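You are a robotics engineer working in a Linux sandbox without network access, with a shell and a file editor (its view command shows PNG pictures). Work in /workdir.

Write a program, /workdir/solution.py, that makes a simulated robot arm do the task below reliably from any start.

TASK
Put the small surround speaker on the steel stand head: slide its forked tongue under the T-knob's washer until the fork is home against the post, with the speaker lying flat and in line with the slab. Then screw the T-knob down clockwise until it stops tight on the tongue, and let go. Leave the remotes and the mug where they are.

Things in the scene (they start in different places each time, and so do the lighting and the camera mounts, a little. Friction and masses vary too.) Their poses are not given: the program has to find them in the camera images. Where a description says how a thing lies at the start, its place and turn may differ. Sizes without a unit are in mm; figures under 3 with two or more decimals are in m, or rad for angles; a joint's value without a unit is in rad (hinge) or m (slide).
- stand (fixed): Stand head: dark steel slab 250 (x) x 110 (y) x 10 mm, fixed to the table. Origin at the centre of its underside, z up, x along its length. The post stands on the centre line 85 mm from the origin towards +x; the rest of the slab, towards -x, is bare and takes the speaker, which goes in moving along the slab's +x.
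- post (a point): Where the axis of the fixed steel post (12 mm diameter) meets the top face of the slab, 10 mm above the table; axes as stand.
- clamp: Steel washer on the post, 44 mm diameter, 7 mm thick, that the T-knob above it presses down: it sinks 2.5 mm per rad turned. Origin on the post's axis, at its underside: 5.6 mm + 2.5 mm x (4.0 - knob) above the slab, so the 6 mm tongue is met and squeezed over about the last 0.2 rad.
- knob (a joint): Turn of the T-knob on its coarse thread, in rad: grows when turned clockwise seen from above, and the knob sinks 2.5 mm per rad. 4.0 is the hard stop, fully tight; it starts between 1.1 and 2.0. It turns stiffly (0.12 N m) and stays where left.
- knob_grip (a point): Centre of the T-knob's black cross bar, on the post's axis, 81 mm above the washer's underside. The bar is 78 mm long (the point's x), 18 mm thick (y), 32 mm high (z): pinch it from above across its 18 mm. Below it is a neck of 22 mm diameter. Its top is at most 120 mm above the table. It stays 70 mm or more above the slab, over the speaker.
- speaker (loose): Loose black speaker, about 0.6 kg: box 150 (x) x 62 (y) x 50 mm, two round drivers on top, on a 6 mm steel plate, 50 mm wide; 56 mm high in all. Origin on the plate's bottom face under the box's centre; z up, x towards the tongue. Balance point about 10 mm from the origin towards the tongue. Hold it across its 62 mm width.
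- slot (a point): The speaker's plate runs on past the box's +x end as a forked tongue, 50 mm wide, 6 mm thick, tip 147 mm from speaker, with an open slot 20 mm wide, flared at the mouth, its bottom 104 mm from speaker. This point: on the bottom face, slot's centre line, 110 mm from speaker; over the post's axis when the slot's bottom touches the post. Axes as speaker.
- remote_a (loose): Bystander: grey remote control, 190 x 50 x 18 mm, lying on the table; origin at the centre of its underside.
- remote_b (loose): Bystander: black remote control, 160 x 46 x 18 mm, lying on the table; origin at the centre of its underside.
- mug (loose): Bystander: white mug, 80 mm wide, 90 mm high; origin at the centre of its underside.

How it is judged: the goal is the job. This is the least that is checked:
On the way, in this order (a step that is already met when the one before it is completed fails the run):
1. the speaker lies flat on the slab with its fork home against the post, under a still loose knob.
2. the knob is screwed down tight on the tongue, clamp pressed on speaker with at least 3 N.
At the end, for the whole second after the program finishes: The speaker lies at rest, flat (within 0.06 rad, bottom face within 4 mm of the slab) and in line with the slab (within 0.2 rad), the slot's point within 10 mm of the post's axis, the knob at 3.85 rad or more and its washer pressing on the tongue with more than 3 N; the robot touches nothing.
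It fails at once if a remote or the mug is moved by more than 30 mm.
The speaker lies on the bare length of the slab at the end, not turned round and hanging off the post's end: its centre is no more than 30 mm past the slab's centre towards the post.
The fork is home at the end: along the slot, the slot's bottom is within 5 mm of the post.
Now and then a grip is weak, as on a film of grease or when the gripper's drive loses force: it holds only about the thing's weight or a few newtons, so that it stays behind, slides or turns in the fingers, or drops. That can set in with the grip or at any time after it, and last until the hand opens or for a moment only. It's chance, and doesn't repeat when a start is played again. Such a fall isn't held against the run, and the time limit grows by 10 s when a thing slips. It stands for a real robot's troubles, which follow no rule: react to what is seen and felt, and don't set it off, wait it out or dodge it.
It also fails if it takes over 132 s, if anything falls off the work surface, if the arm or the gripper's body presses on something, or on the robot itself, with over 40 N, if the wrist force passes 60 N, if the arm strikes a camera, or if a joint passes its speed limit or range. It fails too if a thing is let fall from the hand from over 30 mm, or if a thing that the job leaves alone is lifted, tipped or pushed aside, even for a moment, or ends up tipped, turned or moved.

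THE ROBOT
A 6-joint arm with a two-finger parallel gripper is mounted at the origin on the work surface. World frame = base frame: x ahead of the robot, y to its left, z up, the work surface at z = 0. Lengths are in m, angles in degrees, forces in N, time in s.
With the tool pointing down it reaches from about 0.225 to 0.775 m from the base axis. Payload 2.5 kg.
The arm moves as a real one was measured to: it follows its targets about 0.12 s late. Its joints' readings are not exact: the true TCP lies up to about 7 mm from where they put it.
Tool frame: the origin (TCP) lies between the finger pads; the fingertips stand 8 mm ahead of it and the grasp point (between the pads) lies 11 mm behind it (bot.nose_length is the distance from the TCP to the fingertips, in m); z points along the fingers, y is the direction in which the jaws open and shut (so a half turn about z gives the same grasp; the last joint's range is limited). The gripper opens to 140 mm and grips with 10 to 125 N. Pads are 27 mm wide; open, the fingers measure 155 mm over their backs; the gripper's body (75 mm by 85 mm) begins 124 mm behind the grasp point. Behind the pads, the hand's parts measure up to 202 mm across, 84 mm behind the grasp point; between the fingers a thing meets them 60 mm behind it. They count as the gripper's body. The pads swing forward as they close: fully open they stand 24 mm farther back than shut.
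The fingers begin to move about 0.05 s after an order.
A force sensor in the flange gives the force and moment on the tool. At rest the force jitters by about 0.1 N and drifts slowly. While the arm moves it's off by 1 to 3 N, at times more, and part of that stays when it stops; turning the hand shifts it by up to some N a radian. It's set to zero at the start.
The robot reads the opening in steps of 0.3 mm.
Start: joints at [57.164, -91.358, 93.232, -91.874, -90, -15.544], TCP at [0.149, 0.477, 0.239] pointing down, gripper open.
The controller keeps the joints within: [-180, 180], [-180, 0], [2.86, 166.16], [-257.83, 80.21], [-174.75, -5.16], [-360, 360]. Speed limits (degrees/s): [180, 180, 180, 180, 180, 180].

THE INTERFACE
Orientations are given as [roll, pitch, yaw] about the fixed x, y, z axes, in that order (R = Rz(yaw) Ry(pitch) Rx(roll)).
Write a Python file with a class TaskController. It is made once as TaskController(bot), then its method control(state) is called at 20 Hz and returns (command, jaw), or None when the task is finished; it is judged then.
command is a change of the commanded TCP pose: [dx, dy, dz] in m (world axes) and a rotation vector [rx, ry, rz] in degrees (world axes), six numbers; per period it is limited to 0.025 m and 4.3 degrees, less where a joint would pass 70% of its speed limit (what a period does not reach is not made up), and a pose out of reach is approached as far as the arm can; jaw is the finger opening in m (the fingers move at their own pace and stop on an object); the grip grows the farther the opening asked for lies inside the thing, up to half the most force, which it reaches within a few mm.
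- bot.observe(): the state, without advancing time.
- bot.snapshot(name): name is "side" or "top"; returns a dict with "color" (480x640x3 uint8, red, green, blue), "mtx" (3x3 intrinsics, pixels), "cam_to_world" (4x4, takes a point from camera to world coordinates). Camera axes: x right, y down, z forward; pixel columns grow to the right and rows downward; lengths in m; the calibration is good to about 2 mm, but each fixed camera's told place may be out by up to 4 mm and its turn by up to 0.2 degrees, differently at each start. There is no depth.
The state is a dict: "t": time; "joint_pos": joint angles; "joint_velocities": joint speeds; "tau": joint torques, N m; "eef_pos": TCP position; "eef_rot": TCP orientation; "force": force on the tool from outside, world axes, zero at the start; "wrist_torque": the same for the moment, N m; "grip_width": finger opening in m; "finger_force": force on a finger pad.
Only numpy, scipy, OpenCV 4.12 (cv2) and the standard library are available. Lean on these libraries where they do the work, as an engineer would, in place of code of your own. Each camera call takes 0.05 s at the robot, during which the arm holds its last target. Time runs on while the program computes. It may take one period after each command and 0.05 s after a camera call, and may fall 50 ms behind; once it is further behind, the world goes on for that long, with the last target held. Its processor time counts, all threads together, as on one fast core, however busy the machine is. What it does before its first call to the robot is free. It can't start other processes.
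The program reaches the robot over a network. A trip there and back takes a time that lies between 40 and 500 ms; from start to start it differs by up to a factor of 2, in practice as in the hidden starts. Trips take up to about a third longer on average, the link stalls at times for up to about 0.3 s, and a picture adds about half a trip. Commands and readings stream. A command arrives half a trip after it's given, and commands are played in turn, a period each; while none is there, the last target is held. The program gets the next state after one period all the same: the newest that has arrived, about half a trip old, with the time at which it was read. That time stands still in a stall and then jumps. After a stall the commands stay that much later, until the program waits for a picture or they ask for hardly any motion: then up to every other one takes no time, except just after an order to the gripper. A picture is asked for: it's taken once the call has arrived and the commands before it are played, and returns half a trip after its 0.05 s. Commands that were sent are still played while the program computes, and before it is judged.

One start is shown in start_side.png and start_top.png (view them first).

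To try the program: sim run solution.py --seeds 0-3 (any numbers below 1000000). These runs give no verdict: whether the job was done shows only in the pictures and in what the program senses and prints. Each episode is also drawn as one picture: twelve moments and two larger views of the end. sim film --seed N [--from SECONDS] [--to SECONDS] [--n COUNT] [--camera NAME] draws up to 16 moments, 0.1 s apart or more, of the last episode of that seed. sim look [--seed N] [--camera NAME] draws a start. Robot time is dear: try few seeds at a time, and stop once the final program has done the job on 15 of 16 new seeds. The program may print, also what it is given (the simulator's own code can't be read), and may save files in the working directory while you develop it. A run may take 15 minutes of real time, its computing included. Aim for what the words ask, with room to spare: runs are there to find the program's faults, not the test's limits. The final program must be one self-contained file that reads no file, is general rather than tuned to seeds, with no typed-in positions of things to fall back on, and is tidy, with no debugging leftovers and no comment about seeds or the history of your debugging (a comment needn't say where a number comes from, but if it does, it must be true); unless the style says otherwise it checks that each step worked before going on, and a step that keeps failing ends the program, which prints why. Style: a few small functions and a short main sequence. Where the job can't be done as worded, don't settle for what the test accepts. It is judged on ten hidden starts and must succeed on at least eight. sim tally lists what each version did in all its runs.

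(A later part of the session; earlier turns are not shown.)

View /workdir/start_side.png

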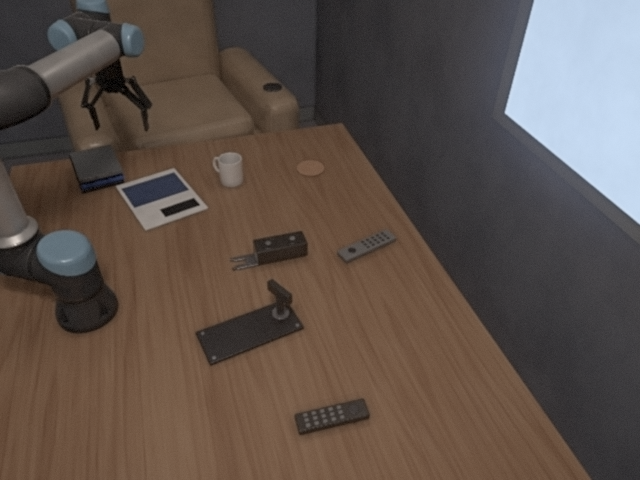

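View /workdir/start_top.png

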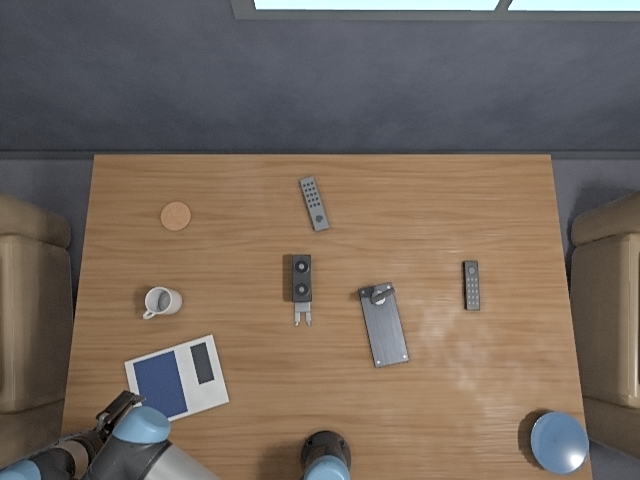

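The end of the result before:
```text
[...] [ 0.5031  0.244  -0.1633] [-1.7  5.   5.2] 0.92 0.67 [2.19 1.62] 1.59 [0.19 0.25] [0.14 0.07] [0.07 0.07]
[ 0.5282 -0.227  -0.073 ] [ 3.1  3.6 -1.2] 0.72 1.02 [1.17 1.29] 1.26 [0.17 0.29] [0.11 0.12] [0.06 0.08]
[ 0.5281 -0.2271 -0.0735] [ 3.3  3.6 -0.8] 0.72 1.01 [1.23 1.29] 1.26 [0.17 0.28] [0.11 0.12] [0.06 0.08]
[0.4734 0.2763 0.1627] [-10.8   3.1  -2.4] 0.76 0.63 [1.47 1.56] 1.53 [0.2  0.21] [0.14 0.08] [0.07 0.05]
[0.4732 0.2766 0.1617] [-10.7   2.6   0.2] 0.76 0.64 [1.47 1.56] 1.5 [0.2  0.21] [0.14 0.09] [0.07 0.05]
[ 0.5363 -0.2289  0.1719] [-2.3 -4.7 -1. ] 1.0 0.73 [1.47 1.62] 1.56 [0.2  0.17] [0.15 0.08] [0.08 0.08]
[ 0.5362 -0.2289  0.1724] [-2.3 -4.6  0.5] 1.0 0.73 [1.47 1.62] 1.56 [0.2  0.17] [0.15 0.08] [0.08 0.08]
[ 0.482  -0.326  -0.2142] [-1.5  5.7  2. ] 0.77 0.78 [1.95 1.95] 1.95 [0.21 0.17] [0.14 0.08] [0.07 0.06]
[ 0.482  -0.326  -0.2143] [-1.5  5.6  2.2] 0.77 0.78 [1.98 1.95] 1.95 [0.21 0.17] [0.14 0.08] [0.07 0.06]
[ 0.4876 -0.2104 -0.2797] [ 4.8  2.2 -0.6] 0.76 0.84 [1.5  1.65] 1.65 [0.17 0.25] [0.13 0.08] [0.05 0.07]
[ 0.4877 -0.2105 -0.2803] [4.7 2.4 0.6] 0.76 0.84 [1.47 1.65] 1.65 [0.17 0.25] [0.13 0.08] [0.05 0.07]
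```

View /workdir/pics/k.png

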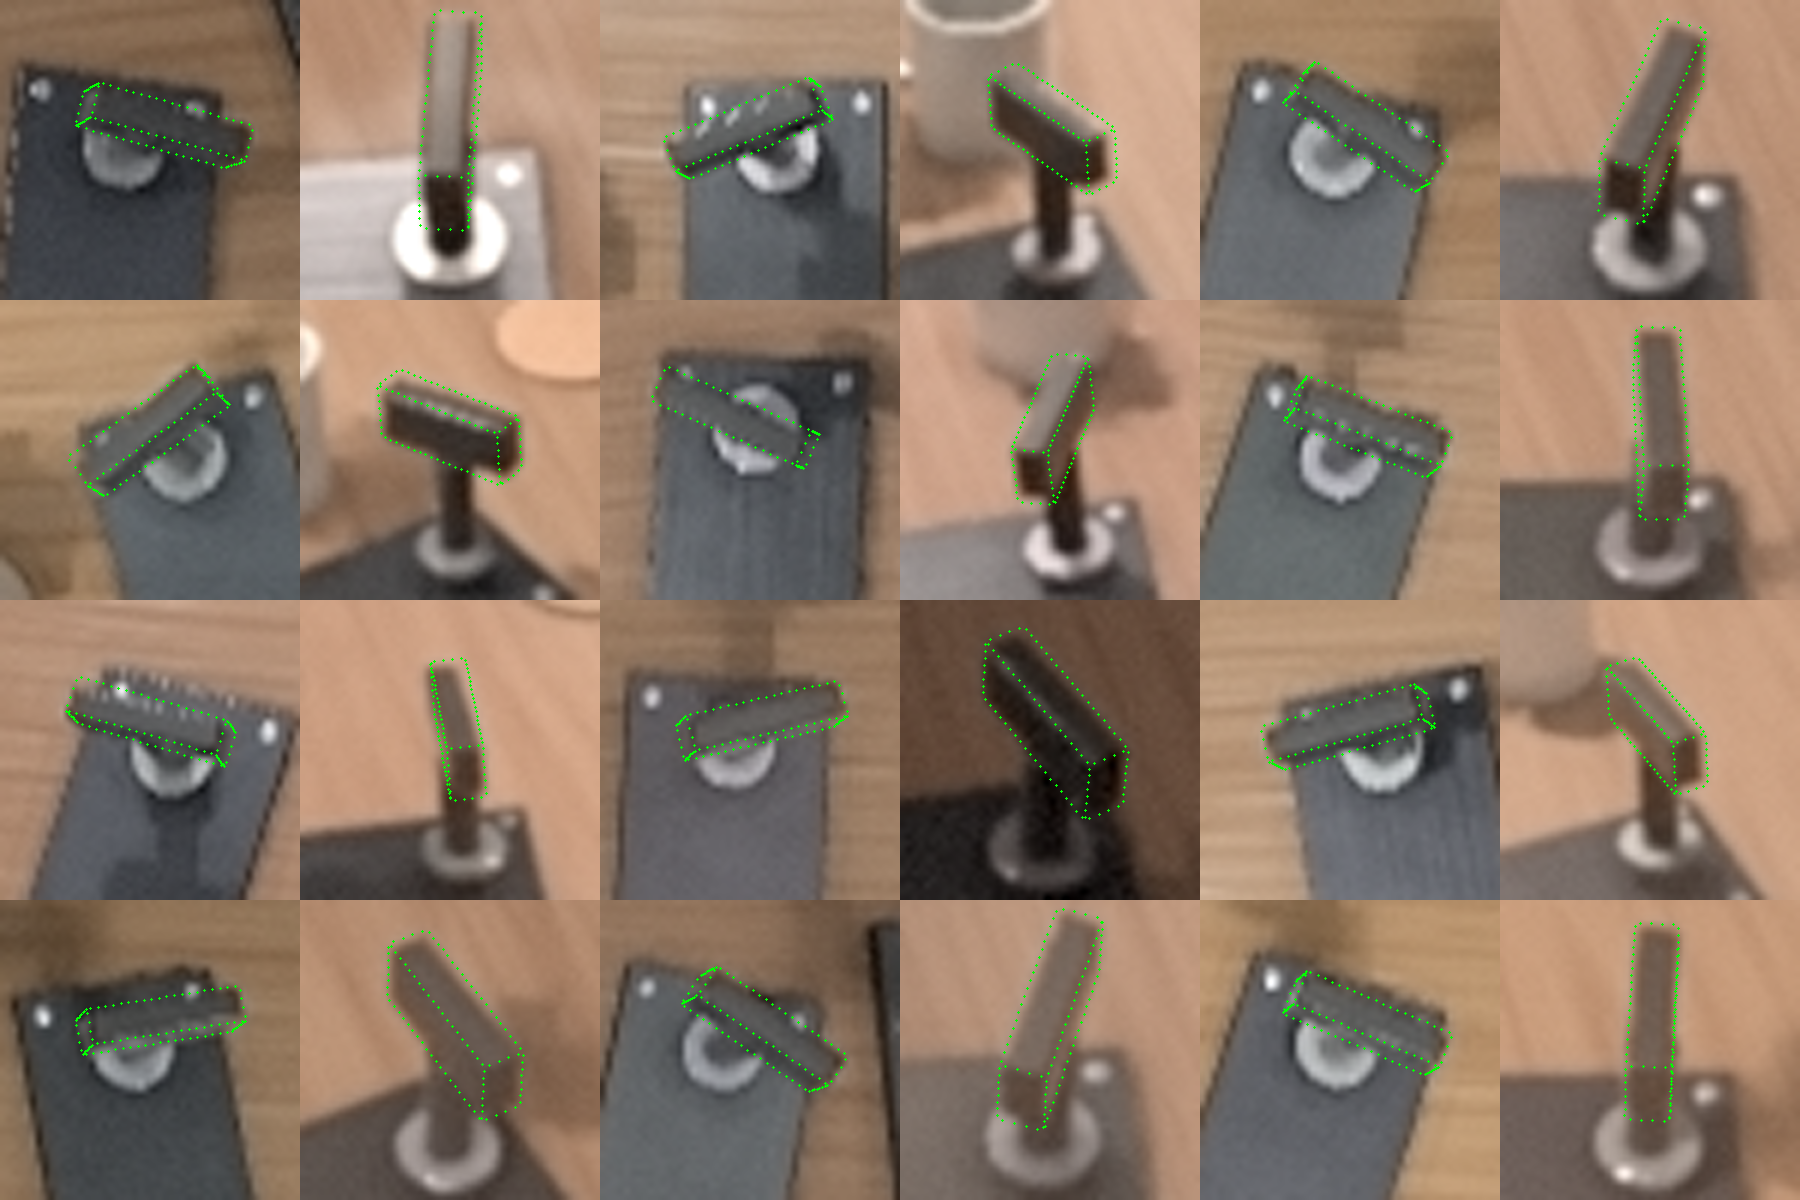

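```bash
cd /workdir; cat > logtail.py <<'E'


import pickle as _pk, time as _tm, os as _os
_Base = TaskController
class _Bot:
    def __init__(s, bot, log): s._b=bot; s._l=log; s.nose_length=bot.nose_length
    def observe(s): return s._b.observe()
    def snapshot(s, n):
        r=s._b.snapshot(n); s._l['shots'].append((n,s._b.observe()['t'],dict(r))); return r
class TaskController(_Base):
    def __init__(s, bot):
        s._log={'rows':[], 'shots':[], 'where':[]}
        super().__init__(_Bot(bot,s._log))
        s._name=None
    def control(s, st):
        out=super().control(st)
        a=s.arm
        s._log['rows'].append(np.r_[st['t'],st['eef_pos'],st['eef_rot'],st['force'],st['wrist_torque'],st['grip_width'],st['finger_force'],a.target,a.jaw])
        g=s.job; w=[]
        while g is not None and getattr(g,'gi_frame',None) is not None:
            w.append(g.gi_code.co_name); g=g.gi_yieldfrom
        s._log['where'].append('/'.join(w[1:]))
        if s._name is None:
            s._name='/workdir/data/run_%.3f.pkl'%_tm.time(); print(s._name)
        if out is None or (st['t']>128 and len(s._log['rows'])%20==0) or len(s._log['rows'])%400==0:
            _pk.dump(s._log,open(s._name,'wb'))
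        return out
E
cat > exp_body.py <<'E'

DT=0.05
class Arm:
    def __init__(self, bot):
        self.bot=bot; self.state=bot.observe(); self.jaw=0.14
        self.target=np.append(self.state['eef_pos'],np.radians(self.state['eef_rot'][2]))
    @property
    def pose(self):
        yaw=self.target[3]+wrap(np.radians(self.state['eef_rot'][2])-self.target[3])
        return np.append(self.state['eef_pos'],yaw)
    def step(self,target):
        d=target-self.target; self.target=np.array(target)
        yield [*d[:3],0,0,np.degrees(d[3])], self.jaw
    def hold(self,s):
        for _ in range(round(s/DT)): yield from self.step(self.target)
    def move(self,goal,speed=.3,spin=1.0):
        a=self.target.copy(); d=np.array(goal)-a
        n=int(max(np.linalg.norm(d[:3])/speed*1.57,abs(d[3])/spin*1.57,.3)/DT)+1
        for i in range(1,n+1): yield from self.step(a+d*(1-np.cos(np.pi*i/n))/2)
def job(arm):
    v=View(arm.bot.snapshot('top'))
    (st,q),m=find_stand(v); sp=find_speaker(v)[0][0][0]
    print(st,sp)
    home=arm.target.copy()
    g=place(sp,(.01,0)); yaw=wrap(sp[2],np.pi)
    arm.jaw=.1
    yield from arm.move([*g,.16,yaw])
    yield from arm.move([*g,.024,yaw],.15)
    yield from arm.hold(1.2)
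    arm.jaw=.07
    yield from arm.hold(1)
    for w in np.arange(.066,.055,-.001):
        arm.jaw=w
        yield from arm.hold(.4)
    arm.jaw=.045
    yield from arm.hold(1)
    yield from arm.move([*g,.079,yaw],.15)
    yield from arm.hold(1.5)
    turn=wrap(st[2]-sp[2]); g2=place(st,(-.092,0))
    yield from arm.move([*g2,.079,yaw+turn],.2,.8)
    yield from arm.hold(1.5)
    yield from arm.move([*g2,.042,yaw+turn],.1)
    yield from arm.hold(1.2)
    f0=arm.state['force'][2]
    while arm.state['force'][2]-f0<12 and arm.target[2]>.024:
        yield from arm.step(arm.target-(0,0,.0001,0))
    yield from arm.hold(1)
    yield from arm.move(arm.target+(0,0,.002,0))
    arm.jaw=.1
    yield from arm.hold(1.2)
    p=arm.target.copy()
    yield from arm.move([*g2,.16,yaw+turn],.2)
    yield from arm.move([*home[:3],yaw+turn])
    yield from arm.hold(.3)
    v=View(arm.bot.snapshot('top'));arm.bot.snapshot('side')
    f=find_speaker(v,.01)[0]
    print([(relative(st,a).round(4),round(b,2)) for a,b in f[:3]])
class TaskController:
    def __init__(s,bot):
        s.arm=Arm(bot); s.job=job(s.arm)
    def control(s,st):
        s.arm.state=st
        return next(s.job,None)
E
cat vis.py exp_body.py logtail.py > exp.py; sim run exp.py --seeds 2; python3 -c "import matplotlib; print(matplotlib.__version__)"
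```

```text
seed 2: ran (36.93 s, 0.45 s of it while the program computed)
  peaks (forces smoothed over 0.04 s; joint_speed as a share of its limit): {'wrist_N': 21.88, 'joint_speed': 0.4}
  printed:
    [ 0.4150499  -0.30106706 -0.24494152] [ 0.58989869  0.28011651 -2.83504254]
    /workdir/data/run_1799219258.952.pkl
    [(array([-0.0899,  0.0004, -0.0162]), np.float64(1.56)), (array([-9.0200e-02,  7.0000e-04,  3.1309e+00]), np.float64(1.06)), (array([-0.0904,  0.0121,  0.315 ]), np.float64(1.02))]
seed 2 drawn, picture: /workdir/pics/film_13_2.png
1 run
Traceback (most recent call last):
  File "<string>", line 1, in <module>
    import matplotlib; print(matplotlib.__version__)
    ^^^^^^^^^^^^^^^^^
ModuleNotFoundError: No module named 'matplotlib'
```

```bash
cd /workdir; cat > show.py <<'E'
import pickle,sys,glob,numpy as np
f=sys.argv[1]; f=sorted(glob.glob('data/run_*'))[-1] if f=='last' else glob.glob(f'data/run_*{f}*')[0]
L=pickle.load(open(f,'rb')); R=np.array(L['rows'])
a,b,k=float(sys.argv[2]),float(sys.argv[3]),int(sys.argv[4])
print('t | target xyz yaw | meas-target | F | M | w ff jaw')
for r,w in list(zip(R,L['where']))[::k]:
    if a<=r[0]<=b:
        dy=(r[6]-np.degrees(r[18])+180)%360-180
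        print('%6.2f|%6.1f %6.1f %5.1f %6.1f|%5.1f %5.1f %5.1f %5.1f|%5.1f %5.1f %5.1f|%5.2f %5.2f %5.2f|%5.1f %4.1f %5.1f %s'%(r[0],*r[15:18]*1e3,np.degrees(r[18]),*(r[1:4]-r[15:18])*1e3,dy,*r[7:13],r[13]*1e3,r[14],r[19]*1e3,w))
E
python3 show.py last 0 40 4
```

View /workdir/pics/film_13_2.png

```text
t | target xyz yaw | meas-target | F | M | w ff jaw
  0.00| 149.0  477.2 239.1   72.7| -0.4   0.2   0.1   0.1|  0.0   0.0   0.0|-0.00  0.00  0.00|140.0  0.0 100.0 move/step
  0.78| 158.8  472.7 237.3   71.4|-10.1   4.7   1.9   1.3|  0.3  -0.2  -0.1|-0.00  0.00 -0.00|140.0  0.0 100.0 move/step
  0.98| 180.9  462.4 233.3   68.6|-31.4  14.6   5.8   4.0| -0.6   0.3   0.6| 0.03  0.04 -0.00|115.5  0.0 100.0 move/step
  1.18| 214.2  447.0 227.2   64.3|-55.6  25.8  10.2   7.1| -1.5  -0.8  -0.3| 0.03  0.06 -0.01|100.0  0.0 100.0 move/step
  1.33| 256.5  427.3 219.4   58.9|-84.5  39.3  15.5  10.8| -0.6  -0.8  -1.1| 0.03  0.07  0.01|100.0  0.0 100.0 move/step
  1.59| 305.4  404.7 210.4   52.7|-98.3  45.8  18.1  12.6| -0.7   1.0   0.1| 0.04  0.07 -0.01|100.0  0.0 100.0 move/step
  1.76| 357.8  380.3 200.8   46.0|-118.1  55.1  21.7  15.1|  0.4  -2.0  -0.7| 0.03  0.04 -0.01|100.0  0.0 100.0 move/step
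  1.98| 410.7  355.8 191.1   39.2|-120.3  56.2  22.2  15.4| -1.5  -0.1  -1.5| 0.03  0.03 -0.01|100.0  0.0 100.0 move/step
  2.15| 460.7  332.6 181.9   32.8|-125.4  58.7  23.1  16.0| -1.3  -1.3  -0.3| 0.02 -0.00 -0.03|100.0  0.0 100.0 move/step
  2.38| 504.9  312.1 173.8   27.2|-110.2  51.6  20.3  14.1| -2.0  -0.9  -0.0| 0.00 -0.01 -0.02|100.0  0.0 100.0 move/step
  2.60| 540.7  295.5 167.3   22.6|-88.8  41.6  16.4  11.4| -0.7  -1.6   0.8| 0.00 -0.03 -0.02|100.0  0.0 100.0 move/step
  2.79| 565.8  283.9 162.7   19.4|-70.3  32.9  13.0   9.0| -1.2  -1.5  -1.7|-0.00 -0.05 -0.02|100.0  0.0 100.0 move/step
  3.00| 578.7  277.9 160.3   17.8|-44.2  20.6   8.1   5.7| -1.1  -2.1   0.9|-0.01 -0.06 -0.04|100.0  0.0 100.0 move/step
  3.17| 580.4  277.1 158.4   17.6|-22.5  10.5   5.7   2.9| -0.8  -1.3   0.1|-0.00 -0.07 -0.03|100.0  0.0 100.0 move/step
  3.36| 580.4  277.1 146.1   17.6| -5.8   2.7  15.0   0.8| -1.0  -1.5   0.5|-0.02 -0.07 -0.03|100.0  0.0 100.0 move/step
  3.58| 580.4  277.1 123.9   17.6| -0.2   0.1  35.5   0.0| -1.3  -1.5   1.1| 0.00 -0.03 -0.03|100.0  0.0 100.0 move/step
  3.79| 580.4  277.1  95.7   17.6|  0.1   0.0  53.7   0.0| -1.8  -1.4   1.2| 0.01 -0.01 -0.03|100.0  0.0 100.0 move/step
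  3.99| 580.4  277.1  66.8   17.6|  0.2   0.0  62.3  -0.0| -0.8  -1.0   0.4| 0.01 -0.01 -0.02|100.0  0.0 100.0 move/step
  4.19| 580.4  277.1  42.6   17.6|  0.1   0.0  59.4   0.0| -2.0  -0.7   1.2| 0.01 -0.01 -0.03|100.0  0.0 100.0 move/step
  4.39| 580.4  277.1  27.6   17.6|  0.1   0.0  45.6   0.0| -1.9  -1.8   0.3| 0.01 -0.01 -0.01|100.0  0.0 100.0 move/step
  4.57| 580.4  277.1  24.0   17.6|  0.1   0.0  26.6  -0.0| -0.6  -0.8   0.1| 0.01 -0.01 -0.02|100.0  0.0 100.0 hold/step
  4.73| 580.4  277.1  24.0   17.6| -0.1  -0.0  10.4   0.0| -0.3  -1.4   0.8| 0.01 -0.01 -0.02|100.0  0.0 100.0 hold/step
  4.98| 580.4  277.1  24.0   17.6| -0.1  -0.0   0.4   0.0| -1.4  -1.8  -0.6| 0.02 -0.01 -0.03|100.0  0.0 100.0 hold/step
  5.20| 580.4  277.1  24.0   17.6|  0.0   0.0   0.0  -0.0| -1.3  -0.9  -0.1| 0.01 -0.01 -0.03|100.0  0.0 100.0 hold/step
  5.38| 580.4  277.1  24.0   17.6|  0.0  -0.0   0.0  -0.0| -1.2  -1.1   0.2| 0.02 -0.01 -0.03|100.0  0.0 100.0 hold/step
  5.56| 580.4  277.1  24.0   17.6|  0.0   0.0   0.0   0.0| -1.4  -1.3   0.5| 0.02 -0.01 -0.03|100.0  0.0 100.0 hold/step
  5.80| 580.4  277.1  24.0   17.6| -0.0   0.0  -0.0   0.0| -1.3  -1.7   0.4| 0.01 -0.01 -0.03|100.0  0.0  70.0 hold/step
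  5.99| 580.4  277.1  24.0   17.6|  0.0  -0.0   0.0  -0.0| -1.4  -1.4   0.5| 0.01 -0.01 -0.03|100.0  0.0  70.0 hold/step
  6.19| 580.4  277.1  24.0   17.6| -0.0   0.0   0.0   0.0| -1.5  -1.3   0.3| 0.01 -0.02 -0.02| 85.9  0.0  70.0 hold/step
  6.35| 580.4  277.1  24.0   17.6|  0.0  -0.0   0.0   0.0| -1.3  -1.3   0.4| 0.01 -0.01 -0.02| 70.1  0.0  70.0 hold/step
  6.60| 580.4  277.1  24.0   17.6| -0.0   0.0   0.0   0.0| -1.6  -1.8   0.1| 0.02 -0.01 -0.02| 70.1  0.0  70.0 hold/step
  6.80| 580.4  277.1  24.0   17.6|  0.0  -0.0   0.0   0.0| -1.1  -1.6   0.1| 0.02 -0.00 -0.02| 70.1  0.0  66.0 hold/step
  6.98| 580.4  277.1  24.0   17.6|  0.0   0.0  -0.0   0.0| -1.2  -1.5   0.3| 0.01 -0.01 -0.02| 70.1  0.0  66.0 hold/step
  7.17| 580.4  277.1  24.0   17.6|  0.1   0.2   0.1   0.0| -1.5   0.8   2.4| 0.75  0.25 -0.05| 66.0  1.3  65.0 hold/step
  7.39| 580.4  277.1  24.0   17.6|  0.0   0.3   0.1   0.0| -2.1   0.4   1.7| 0.57  0.14 -0.05| 66.0  0.8  65.0 hold/step
  7.58| 580.4  277.1  24.0   17.6|  0.0   0.4   0.2   0.0| -1.9   1.0   2.4| 0.75  0.22 -0.05| 65.0  1.1  64.0 hold/step
  7.74| 580.4  277.1  24.0   17.6|  0.1   0.4   0.2   0.0| -2.4   0.7   2.5| 0.74  0.21 -0.06| 65.0  1.1  64.0 hold/step
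  7.97| 580.4  277.1  24.0   17.6|  0.1   0.4   0.3   0.0| -2.1   0.6   3.1| 0.74  0.18 -0.06| 64.0  1.1  63.0 hold/step
  8.20| 580.4  277.1  24.0   17.6|  0.1   0.4   0.2   0.0| -2.1   0.7   3.2| 0.77  0.21 -0.06| 64.0  1.1  63.0 hold/step
  8.40| 580.4  277.1  24.0   17.6|  0.1   0.4   0.3   0.0| -2.2   0.8   3.0| 0.77  0.20 -0.06| 63.0  1.1  62.0 hold/step
  8.60| 580.4  277.1  24.0   17.6|  0.1   0.4   0.2   0.0| -2.3   0.5   3.2| 0.78  0.19 -0.06| 63.0  1.1  62.0 hold/step
  8.80| 580.4  277.1  24.0   17.6|  0.1   0.4   0.3   0.0| -2.3   0.6   2.9| 0.78  0.24 -0.08| 62.0  2.3  61.0 hold/step
  8.99| 580.4  277.1  24.0   17.6|  0.1   0.4   0.3   0.0| -2.3   0.7   3.3| 0.78  0.22 -0.08| 62.0  2.3  61.0 hold/step
  9.19| 580.4  277.1  24.0   17.6|  0.1   0.4   0.4   0.0| -2.2  -0.2   4.9| 0.65  0.36 -0.03| 61.5 15.8  60.0 hold/step
  9.39| 580.4  277.1  24.0   17.6|  0.2   0.4   0.4   0.0| -1.9  -0.1   4.4| 0.68  0.34 -0.04| 61.5 15.7  60.0 hold/step
  9.59| 580.4  277.1  24.0   17.6|  0.2   0.4   0.5   0.0| -3.2  -0.4   5.7| 0.60  0.55 -0.06| 61.2 30.6  59.0 hold/step
  9.74| 580.4  277.1  24.0   17.6|  0.2   0.3   0.5   0.0| -2.8  -0.4   5.7| 0.60  0.54 -0.06| 61.2 30.6  59.0 hold/step
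 10.00| 580.4  277.1  24.0   17.6|  0.2   0.4   0.6   0.0| -3.6  -0.9   7.5| 0.50  0.74 -0.05| 60.7 45.7  58.0 hold/step
 10.14| 580.4  277.1  24.0   17.6|  0.2   0.4   0.6   0.0| -3.5  -0.7   7.0| 0.52  0.73 -0.05| 60.7 45.8  58.0 hold/step
 10.39| 580.4  277.1  24.0   17.6|  0.2   0.3   0.6   0.0| -4.1  -1.0   7.8| 0.47  0.90 -0.05| 60.2 60.8  57.0 hold/step
 10.53| 580.4  277.1  24.0   17.6|  0.2   0.4   0.7   0.0| -4.2  -1.4   8.3| 0.45  0.91 -0.05| 60.2 60.9  57.0 hold/step
 10.80| 580.4  277.1  24.0   17.6|  0.2   0.4   0.7   0.0| -4.2  -1.3   8.8| 0.45  0.92 -0.05| 60.2 61.7  56.0 hold/step
 10.99| 580.4  277.1  24.0   17.6|  0.2   0.4   0.7   0.0| -3.6  -1.5   8.4| 0.45  0.91 -0.05| 60.2 61.7  56.0 hold/step
 11.17| 580.4  277.1  24.0   17.6|  0.2   0.4   0.7   0.0| -4.3  -1.5   8.5| 0.45  0.92 -0.05| 60.2 61.7  55.0 hold/step
 11.39| 580.4  277.1  24.0   17.6|  0.2   0.4   0.7   0.0| -4.4  -1.5   8.4| 0.45  0.92 -0.05| 60.2 61.7  55.0 hold/step
 11.57| 580.4  277.1  24.0   17.6|  0.2   0.3   0.7   0.0| -4.0  -1.7   8.5| 0.45  0.92 -0.05| 60.2 61.7  45.0 hold/step
 11.80| 580.4  277.1  24.0   17.6|  0.2   0.4   0.7   0.0| -4.5  -1.0   8.3| 0.45  0.92 -0.05| 60.2 61.7  45.0 hold/step
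 11.97| 580.4  277.1  24.0   17.6|  0.2   0.4   0.7   0.0| -3.8  -1.5   8.6| 0.45  0.92 -0.05| 60.2 61.7  45.0 hold/step
 12.18| 580.4  277.1  24.0   17.6|  0.3   0.3   0.7   0.0| -4.0  -1.2   8.5| 0.45  0.92 -0.05| 60.2 61.7  45.0 hold/step
 12.40| 580.4  277.1  24.0   17.6|  0.2   0.4   0.7   0.0| -4.0  -1.6   8.5| 0.46  0.92 -0.05| 60.2 61.7  45.0 hold/step
 12.55| 580.4  277.1  24.9   17.6|  0.2   0.4  -0.3   0.0| -4.2  -1.7   8.2| 0.45  0.92 -0.05| 60.2 61.7  45.0 move/step
 12.79| 580.4  277.1  44.4   17.6|  0.2   0.4 -19.7   0.0| -4.3  -1.6   8.3| 0.45  0.92 -0.05| 60.2 61.7  45.0 move/step
 12.96| 580.4  277.1  70.9   17.6|  0.1   0.3 -46.0   0.0|  0.3  -1.3  -4.1| 0.33 -0.27 -0.06| 60.2 63.2  45.0 move/step
 13.20| 580.4  277.1  79.0   17.6| -0.7  -0.2 -37.4   0.0| -1.6  -1.6  -9.0| 0.04 -0.06 -0.03| 59.9 63.6  45.0 hold/step
 13.39| 580.4  277.1  79.0   17.6| -0.3  -0.1 -12.5   0.0| -1.1  -1.5  -7.2| 0.05 -0.05 -0.04| 59.9 63.6  45.0 hold/step
 13.59| 580.4  277.1  79.0   17.6| -0.3  -0.1  -1.3   0.0| -2.3  -1.9  -7.7| 0.04 -0.06 -0.03| 59.9 63.6  45.0 hold/step
 13.79| 580.4  277.1  79.0   17.6| -0.5  -0.1  -0.8   0.0| -1.0  -1.6  -8.4| 0.04 -0.05 -0.01| 59.9 63.6  45.0 hold/step
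 14.00| 580.4  277.1  79.0   17.6| -0.5  -0.1  -0.8   0.0| -0.8  -1.5  -8.2| 0.04 -0.06 -0.02| 59.9 63.6  45.0 hold/step
 14.18| 580.4  277.1  79.0   17.6| -0.5  -0.1  -0.8  -0.0| -1.0  -1.1  -8.3| 0.05 -0.05 -0.02| 59.9 63.6  45.0 hold/step
 14.38| 580.4  277.1  79.0   17.6| -0.5  -0.1  -0.8   0.0| -0.9  -1.1  -7.9| 0.05 -0.04 -0.02| 59.9 63.6  45.0 hold/step
 14.57| 580.4  277.1  79.0   17.6| -0.5  -0.1  -0.8  -0.0| -0.5  -1.2  -8.3| 0.04 -0.05 -0.01| 59.9 63.6  45.0 hold/step
 14.79| 579.8  275.9  79.0   17.9|  0.0   1.1  -0.8  -0.3| -1.0  -1.6  -8.1| 0.05 -0.04 -0.01| 59.9 63.6  45.0 move/step
 15.00| 577.4  270.7  79.0   19.3|  2.5   6.3  -0.7  -1.7| -0.7  -0.8  -8.1| 0.05 -0.05 -0.02| 59.9 63.6  45.0 move/step
 15.12| 573.1  261.3  79.0   21.8|  6.7  15.5  -0.8  -4.2| -1.1  -0.9  -7.8| 0.08 -0.07 -0.02| 59.9 63.6  45.0 move/step
 15.39| 567.0  248.0  79.0   25.3| 10.6  24.1  -0.8  -6.5| -1.1  -1.1  -6.6| 0.07 -0.08 -0.01| 59.9 63.6  45.0 move/step
 15.57| 559.2  230.9  79.0   29.9| 15.0  33.8  -0.8  -9.0| -2.1  -0.5  -7.0| 0.08 -0.08 -0.04| 59.9 63.7  45.0 move/step
 15.80| 549.7  210.2  79.0   35.4| 18.2  40.7  -0.8 -10.9| -0.9   0.2  -6.7| 0.09 -0.07 -0.02| 59.9 63.7  45.0 move/step
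 15.93| 538.8  186.4  79.0   41.8| 24.7  54.8  -0.7 -14.6| -0.4  -0.0  -6.3| 0.08 -0.08 -0.03| 59.9 63.7  45.0 move/step
 16.13| 526.6  159.8  79.0   48.9| 28.0  62.0  -0.7 -16.6| -1.5  -0.8  -8.3| 0.10 -0.06 -0.02| 59.9 63.7  45.0 move/step
 16.40| 513.3  130.7  79.0   56.7| 27.5  61.0  -0.6 -16.3|  0.7  -1.2  -7.6| 0.09 -0.05 -0.02| 59.9 63.7  45.0 move/step
 16.52| 499.1   99.6  79.0   65.0| 34.5  76.2  -0.6 -20.3| -0.1  -2.1  -7.7| 0.09 -0.05 -0.02| 59.9 63.7  45.0 move/step
 16.77| 484.1   67.0  79.0   73.7| 33.4  73.8  -0.6 -19.7| -1.3  -0.8  -7.9| 0.09 -0.04 -0.01| 59.9 63.7  45.0 move/step
 16.99| 468.7   33.3  79.0   82.6| 33.7  74.4  -0.5 -19.9|  0.7  -0.7  -8.5| 0.09 -0.01  0.00| 59.9 63.7  45.0 move/step
 17.16| 453.1   -0.8  79.0   91.8| 41.2  90.8  -0.4 -24.2| -0.5   1.5  -6.5| 0.45 -0.19 -0.02| 59.9 63.7  45.0 move/step
 17.36| 437.4  -35.0  79.0  100.9| 43.2  95.3  -0.5 -25.4|  0.1   1.5  -7.3| 0.10 -0.02 -0.00| 59.9 63.7  45.0 move/step
 17.59| 422.0  -68.6  79.0  109.9| 40.6  89.6  -0.5 -23.9|  2.4   0.6  -6.9| 0.07  0.00  0.01| 59.9 63.7  45.0 move/step
 17.77| 407.1 -101.2  79.0  118.6| 41.9  92.3  -0.5 -24.6| -0.8   0.2  -9.0| 0.06 -0.00  0.02| 59.9 63.7  45.0 move/step
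 17.99| 392.9 -132.3  79.0  126.9| 38.6  85.2  -0.5 -22.7| -0.1   0.2  -7.0| 0.06  0.03  0.01| 59.9 63.7  45.0 move/step
 18.17| 379.5 -161.4  79.0  134.6| 38.6  85.1  -0.5 -22.7|  1.6   1.0  -7.0| 0.04  0.03  0.02| 59.9 63.7  45.0 move/step
 18.40| 367.3 -188.1  79.0  141.8| 33.7  74.3  -0.4 -19.8|  0.1   1.0  -7.9| 0.03  0.04  0.02| 59.9 63.7  45.0 move/step
 18.57| 356.4 -211.9  79.0  148.1| 32.4  71.6  -0.5 -19.1|  0.5   3.3  -9.0| 0.02  0.05  0.03| 59.9 63.7  45.0 move/step
 18.79| 347.0 -232.5  79.0  153.6| 27.8  61.6  -0.5 -16.4|  1.0   2.8  -6.3| 0.02  0.06  0.01| 59.9 63.7  45.0 move/step
 18.97| 339.1 -249.6  79.0  158.2| 25.3  56.1  -0.5 -14.9| -0.2   3.4  -8.2|-0.00  0.06  0.04| 59.9 63.7  45.0 move/step
 19.18| 333.0 -263.0  79.0  161.7| 20.4  45.5  -0.5 -12.1| -1.0   3.1  -8.0|-0.02  0.07  0.04| 59.9 63.7  45.0 move/step
 19.37| 328.7 -272.3  79.0  164.2| 16.1  36.0  -0.5  -9.5| -0.6   2.4  -7.7|-0.01  0.07  0.02| 59.9 63.7  45.0 move/step
 19.59| 326.3 -277.6  79.0  165.6| 10.2  23.3  -0.5  -6.1| -1.8   2.1  -7.5|-0.01  0.05  0.04| 59.9 63.7  45.0 move/step
 19.77| 325.8 -278.8  79.0  166.0|  5.9  13.9  -0.5  -3.6| -0.1   2.8  -7.1|-0.03  0.08  0.02| 59.9 63.7  45.0 hold/step
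 19.98| 325.8 -278.8  79.0  166.0|  1.9   5.2  -0.5  -1.3| -0.8   2.5  -7.7|-0.04  0.07  0.03| 59.9 63.7  45.0 hold/step
 20.13| 325.8 -278.8  79.0  166.0|  0.3   1.7  -0.5  -0.3| -1.3   2.7  -7.8|-0.02  0.07  0.04| 59.9 63.7  45.0 hold/step
 20.33| 325.8 -278.8  79.0  166.0| -0.3   0.5  -0.5  -0.0| -1.1   2.7  -7.6| 0.00  0.05  0.03| 59.9 63.7  45.0 hold/step
 20.57| 325.8 -278.8  79.0  166.0| -0.3   0.5  -0.5  -0.0| -1.0   2.9  -8.0| 0.01  0.05  0.03| 59.9 63.7  45.0 hold/step
 20.77| 325.8 -278.8  79.0  166.0| -0.3   0.5  -0.5   0.0| -1.4   3.0  -8.0| 0.01  0.05  0.03| 59.9 63.7  45.0 hold/step
 20.94| 325.8 -278.8  79.0  166.0| -0.3   0.5  -0.5  -0.0| -1.4   2.8  -8.1| 0.01  0.05  0.03| 59.9 63.7  45.0 hold/step
 21.18| 325.8 -278.8  79.0  166.0| -0.3   0.4  -0.5  -0.0| -1.2   3.0  -7.6| 0.01  0.05  0.04| 59.9 63.7  45.0 hold/step
 21.39| 325.8 -278.8  73.6  166.0| -0.3   0.4   4.9   0.0| -1.4   2.8  -7.9| 0.01  0.05  0.03| 59.9 63.7  45.0 move/step
 21.55| 325.8 -278.8  55.7  166.0| -0.3   0.5  22.8   0.0| -1.1   2.8  -7.9| 0.01  0.05  0.03| 59.9 63.7  45.0 move/step
 21.77| 325.8 -278.8  42.6  166.0| -0.2   0.4  32.2  -0.0| -1.1   2.3  -6.5| 0.03  0.04  0.03| 60.2 63.7  45.0 move/step
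 21.99| 325.8 -278.8  42.0  166.0| -0.2   0.4  15.8   0.0| -0.2   1.8  -7.5| 0.02  0.04  0.03| 59.9 63.7  45.0 hold/step
 22.16| 325.8 -278.8  42.0  166.0| -0.4   0.6   3.3   0.0| -2.1   2.4  -7.3| 0.02  0.03  0.04| 59.9 63.7  45.0 hold/step
 22.35| 325.8 -278.8  42.0  166.0| -0.3   0.6  -0.4  -0.0| -0.9   2.7  -7.0| 0.02  0.04  0.03| 59.9 63.7  45.0 hold/step
 22.58| 325.8 -278.8  42.0  166.0| -0.3   0.5  -0.5   0.0| -0.8   2.5  -6.8| 0.03  0.05  0.03| 59.9 63.7  45.0 hold/step
 22.76| 325.8 -278.8  42.0  166.0| -0.3   0.5  -0.5   0.0| -1.0   2.3  -6.8| 0.03  0.05  0.03| 59.9 63.7  45.0 hold/step
 22.99| 325.8 -278.8  42.0  166.0| -0.3   0.5  -0.5   0.0| -0.9   2.5  -7.3| 0.03  0.03  0.03| 59.9 63.7  45.0 hold/step
 23.19| 325.8 -278.8  41.7  166.0| -0.3   0.5  -0.2  -0.0| -0.9   2.3  -6.8| 0.03  0.05  0.03| 59.9 63.7  45.0 step
 23.39| 325.8 -278.8  41.3  166.0| -0.3   0.5   0.2  -0.0| -0.8   2.5  -7.0| 0.03  0.05  0.03| 59.9 63.7  45.0 step
 23.59| 325.8 -278.8  40.9  166.0| -0.3   0.5   0.4  -0.0| -0.6   2.5  -6.5| 0.03  0.05  0.03| 59.9 63.7  45.0 step
 23.76| 325.8 -278.8  40.5  166.0| -0.3   0.5   0.5  -0.0| -1.4   2.7  -6.7| 0.02  0.04  0.03| 59.9 63.7  45.0 step
 23.99| 325.8 -278.8  40.1  166.0| -0.3   0.5   0.5  -0.0| -1.2   2.5  -6.7| 0.03  0.04  0.03| 59.9 63.7  45.0 step
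 24.16| 325.8 -278.8  39.7  166.0| -0.3   0.5   0.6   0.0| -0.9   2.7  -6.2| 0.03  0.04  0.03| 59.9 63.7  45.0 step
 24.36| 325.8 -278.8  39.3  166.0| -0.3   0.5   0.5   0.0| -0.7   2.7  -6.3| 0.04  0.04  0.03| 59.9 63.7  45.0 step
 24.57| 325.8 -278.8  38.9  166.0| -0.3   0.5   0.5   0.0| -0.7   2.5  -6.2| 0.03  0.04  0.03| 59.9 63.7  45.0 step
 24.80| 325.8 -278.8  38.5  166.0| -0.3   0.5   0.4  -0.0| -0.8   2.4  -6.5| 0.04  0.04  0.03| 59.9 63.7  45.0 step
 24.98| 325.8 -278.8  38.1  166.0| -0.3   0.5   0.5   0.0| -0.7   1.8  -6.2| 0.04  0.04  0.02| 59.9 63.7  45.0 step
 25.18| 325.8 -278.8  37.7  166.0| -0.3   0.5   0.5   0.0| -0.4   2.3  -6.8| 0.03  0.04  0.02| 59.9 63.7  45.0 step
 25.38| 325.8 -278.8  37.3  166.0| -0.3   0.5   0.5  -0.0| -0.8   2.0  -7.0| 0.02  0.05  0.02| 59.9 63.7  45.0 step
 25.56| 325.8 -278.8  36.9  166.0| -0.3   0.5   0.5  -0.0| -1.0   1.8  -6.5| 0.03  0.05  0.03| 59.9 63.7  45.0 step
 25.78| 325.8 -278.8  36.5  166.0| -0.3   0.5   0.5   0.0| -0.7   2.6  -6.8| 0.03  0.04  0.03| 59.9 63.7  45.0 step
 25.95| 325.8 -278.8  36.1  166.0| -0.3   0.5   0.6  -0.0| -0.6   2.4  -7.1| 0.03  0.04  0.02| 59.9 63.7  45.0 step
 26.19| 325.8 -278.8  35.7  166.0| -0.2   0.5   0.5   0.0| -0.5   2.6  -3.1| 0.41  0.14 -0.00| 60.2 63.8  45.0 step
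 26.37| 325.8 -278.8  35.3  166.0| -0.1   0.4   0.8   0.0| -1.2   3.7   1.3| 0.92  0.36 -0.02| 60.2 64.3  45.0 step
 26.57| 325.8 -278.8  35.1  166.0|  0.0   0.2   0.9   0.0| -1.7   4.7   8.6| 1.54  0.75  0.00| 60.2 65.0  45.0 hold/step
 26.77| 325.8 -278.8  35.1  166.0|  0.1  -0.0   0.8   0.0| -3.1   5.3  14.4| 1.97  1.06  0.04| 60.2 65.5  45.0 hold/step
 26.98| 325.8 -278.8  35.1  166.0|  0.2  -0.3   0.8   0.0| -4.4   6.6  21.0| 2.46  1.37  0.08| 60.2 66.1  45.0 hold/step
 27.16| 325.8 -278.8  35.1  166.0|  0.3  -0.3   0.8   0.0| -4.3   6.6  21.4| 2.49  1.40  0.08| 60.2 66.1  45.0 hold/step
 27.38| 325.8 -278.8  35.1  166.0|  0.3  -0.3   0.7   0.0| -4.4   6.5  21.1| 2.50  1.40  0.07| 60.2 66.1  45.0 hold/step
 27.59| 325.8 -278.8  35.6  166.0|  0.3  -0.3   0.3   0.0| -4.6   6.3  21.5| 2.50  1.40  0.07| 60.2 66.1  45.0 move/step
 27.79| 325.8 -278.8  37.1  166.0|  0.3  -0.3  -1.2   0.0| -4.3   6.4  21.6| 2.49  1.40  0.08| 60.2 66.1  45.0 move/step
 27.97| 325.8 -278.8  37.1  166.0|  0.2  -0.2  -1.1   0.0| -1.7   3.5   9.6| 1.03  0.62  0.02| 60.2 65.0 100.0 hold/step
 28.20| 325.8 -278.8  37.1  166.0| -0.1   0.2  -0.4  -0.0| -0.9   1.9   0.8| 0.00 -0.04  0.03| 69.9  0.0 100.0 hold/step
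 28.36| 325.8 -278.8  37.1  166.0|  0.0   0.0  -0.0  -0.0| -1.4   2.2   0.1| 0.01 -0.01  0.03|100.0  0.0 100.0 hold/step
 28.59| 325.8 -278.8  37.1  166.0|  0.0   0.0   0.0  -0.0| -1.3   1.9   0.1| 0.01 -0.01  0.03|100.0  0.0 100.0 hold/step
 28.75| 325.8 -278.8  37.1  166.0|  0.0  -0.0   0.0  -0.0| -1.1   2.3   0.2| 0.01 -0.02  0.03|100.0  0.0 100.0 hold/step
 28.99| 325.8 -278.8  37.1  166.0|  0.0  -0.0   0.0   0.0| -1.0   2.1   0.3| 0.01 -0.01  0.03|100.0  0.0 100.0 hold/step
 29.15| 325.8 -278.8  48.8  166.0|  0.0   0.0 -11.7   0.0| -1.0   2.2   0.5| 0.01 -0.02  0.02|100.0  0.0 100.0 move/step
 29.36| 325.8 -278.8  79.6  166.0| -0.0   0.0 -42.4   0.0| -1.1   2.1   0.0| 0.00 -0.01  0.03|100.0  0.0 100.0 move/step
 29.57| 325.8 -278.8 117.5  166.0| -0.1   0.2 -72.2  -0.0| -1.0   2.8  -1.1|-0.01 -0.01  0.04|100.0  0.0 100.0 move/step
 29.79| 325.8 -278.8 148.3  166.0|  0.1  -0.1 -71.7   0.0| -1.3   2.3  -1.3|-0.01 -0.01  0.02|100.0  0.0 100.0 move/step
 29.98| 325.8 -278.8 160.0  166.0|  0.1  -0.1 -51.8   0.0| -1.4   1.0  -1.0|-0.00 -0.01  0.03|100.0  0.0 100.0 move/step
 30.18| 324.8 -274.3 160.5  166.0|  1.2  -4.7 -19.6   0.0| -1.9   3.8  -0.2|-0.01 -0.01  0.04|100.0  0.0 100.0 move/step
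 30.38| 321.7 -261.1 161.8  166.0|  4.3 -17.8  -3.8   0.0| -0.9   2.2  -0.2|-0.01 -0.01  0.03|100.0  0.0 100.0 move/step
 30.59| 316.6 -239.5 164.1  166.0|  8.5 -36.1  -3.8  -0.0| -1.0   2.1  -0.2|-0.04 -0.02  0.03|100.0  0.0 100.0 move/step
 30.63| 309.7 -209.9 167.2  166.0| 15.0 -64.0  -6.7  -0.0| -1.9   1.6  -0.2|-0.04 -0.03  0.02|100.0  0.0 100.0 move/step
 30.99| 301.0 -173.1 171.1  166.0| 18.6 -79.2  -8.2   0.0| -1.2   1.8  -0.3| 0.06 -0.00  0.02|100.0  0.0 100.0 move/step
 31.20| 290.9 -129.9 175.6  166.0| 25.8 -110.1 -11.6  -0.0|  0.2   1.2  -0.4|-0.07 -0.03  0.02|100.0  0.0 100.0 move/step
 31.35| 279.5  -81.3 180.7  166.0| 32.4 -137.9 -14.4  -0.0| -1.0   0.6  -0.2|-0.05 -0.01  0.02|100.0  0.0 100.0 move/step
 31.58| 267.1  -28.5 186.2  166.0| 35.2 -149.6 -15.5  -0.0| -0.6   0.7  -0.3|-0.03 -0.01  0.02|100.0  0.0 100.0 move/step
 31.79| 254.1   27.3 192.1  166.0| 38.1 -161.2 -16.7  -0.0| -0.5   1.1  -0.6|-0.04 -0.01  0.02|100.0  0.0 100.0 move/step
 32.00| 240.6   84.8 198.1  166.0| 39.9 -168.5 -17.5  -0.0| -1.7   2.0  -0.8|-0.03 -0.01  0.03|100.0  0.0 100.0 move/step
 32.20| 227.0  142.7 204.1  166.0| 41.4 -173.7 -18.1  -0.0| -1.5   3.0  -0.6|-0.02 -0.00  0.03|100.0  0.0 100.0 move/step
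 32.38| 213.7  199.5 210.1  166.0| 42.9 -179.7 -18.8  -0.0| -1.5   3.5   0.4|-0.01 -0.01  0.03|100.0  0.0 100.0 move/step
 32.59| 201.0  254.0 215.8  166.0| 41.8 -174.5 -18.2  -0.0| -1.5   1.2  -0.2|-0.01  0.01  0.02|100.0  0.0 100.0 move/step
 32.78| 189.0  304.8 221.1  166.0| 40.7 -170.1 -17.7   0.0|  0.4   1.7   0.2| 0.00  0.00  0.02|100.0  0.0 100.0 move/step
 32.97| 178.3  350.9 225.9  166.0| 39.2 -164.0 -16.9   0.0| -2.0   2.9  -0.3|-0.00 -0.00  0.03|100.0  0.0 100.0 move/step
 33.17| 168.8  391.0 230.1  166.0| 35.1 -147.0 -15.1   0.0| -0.9   1.7  -0.2|-0.00 -0.01  0.03|100.0  0.0 100.0 move/step
 33.38| 161.0  424.3 233.6  166.0| 30.2 -126.7 -13.0   0.0| -1.4   2.7  -0.3| 0.01 -0.00  0.02|100.0  0.0 100.0 move/step
 33.60| 155.0  450.0 236.3  166.0| 24.3 -102.0 -10.4   0.0| -0.8   2.7   0.4| 0.02  0.00  0.02|100.0  0.0 100.0 move/step
 33.79| 150.9  467.5 238.1  166.0| 19.1 -80.5  -8.3   0.0| -1.8   2.9  -0.0| 0.01  0.01  0.02|100.0  0.0 100.0 move/step
 33.99| 148.9  476.3 239.1  166.0| 13.1 -55.4  -5.7   0.0| -0.8   1.6  -0.3| 0.03  0.00  0.02|100.0  0.0 100.0 move/step
 34.18| 148.6  477.4 239.2  166.0|  7.4 -31.0  -3.2   0.0| -1.5   3.1  -0.1| 0.01  0.00  0.03|100.0  0.0 100.0 hold/step
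 34.39| 148.6  477.4 239.2  166.0|  2.8 -11.7  -1.2   0.0| -1.1   3.0  -0.4| 0.02  0.01  0.02|100.0  0.0 100.0 hold/step
```

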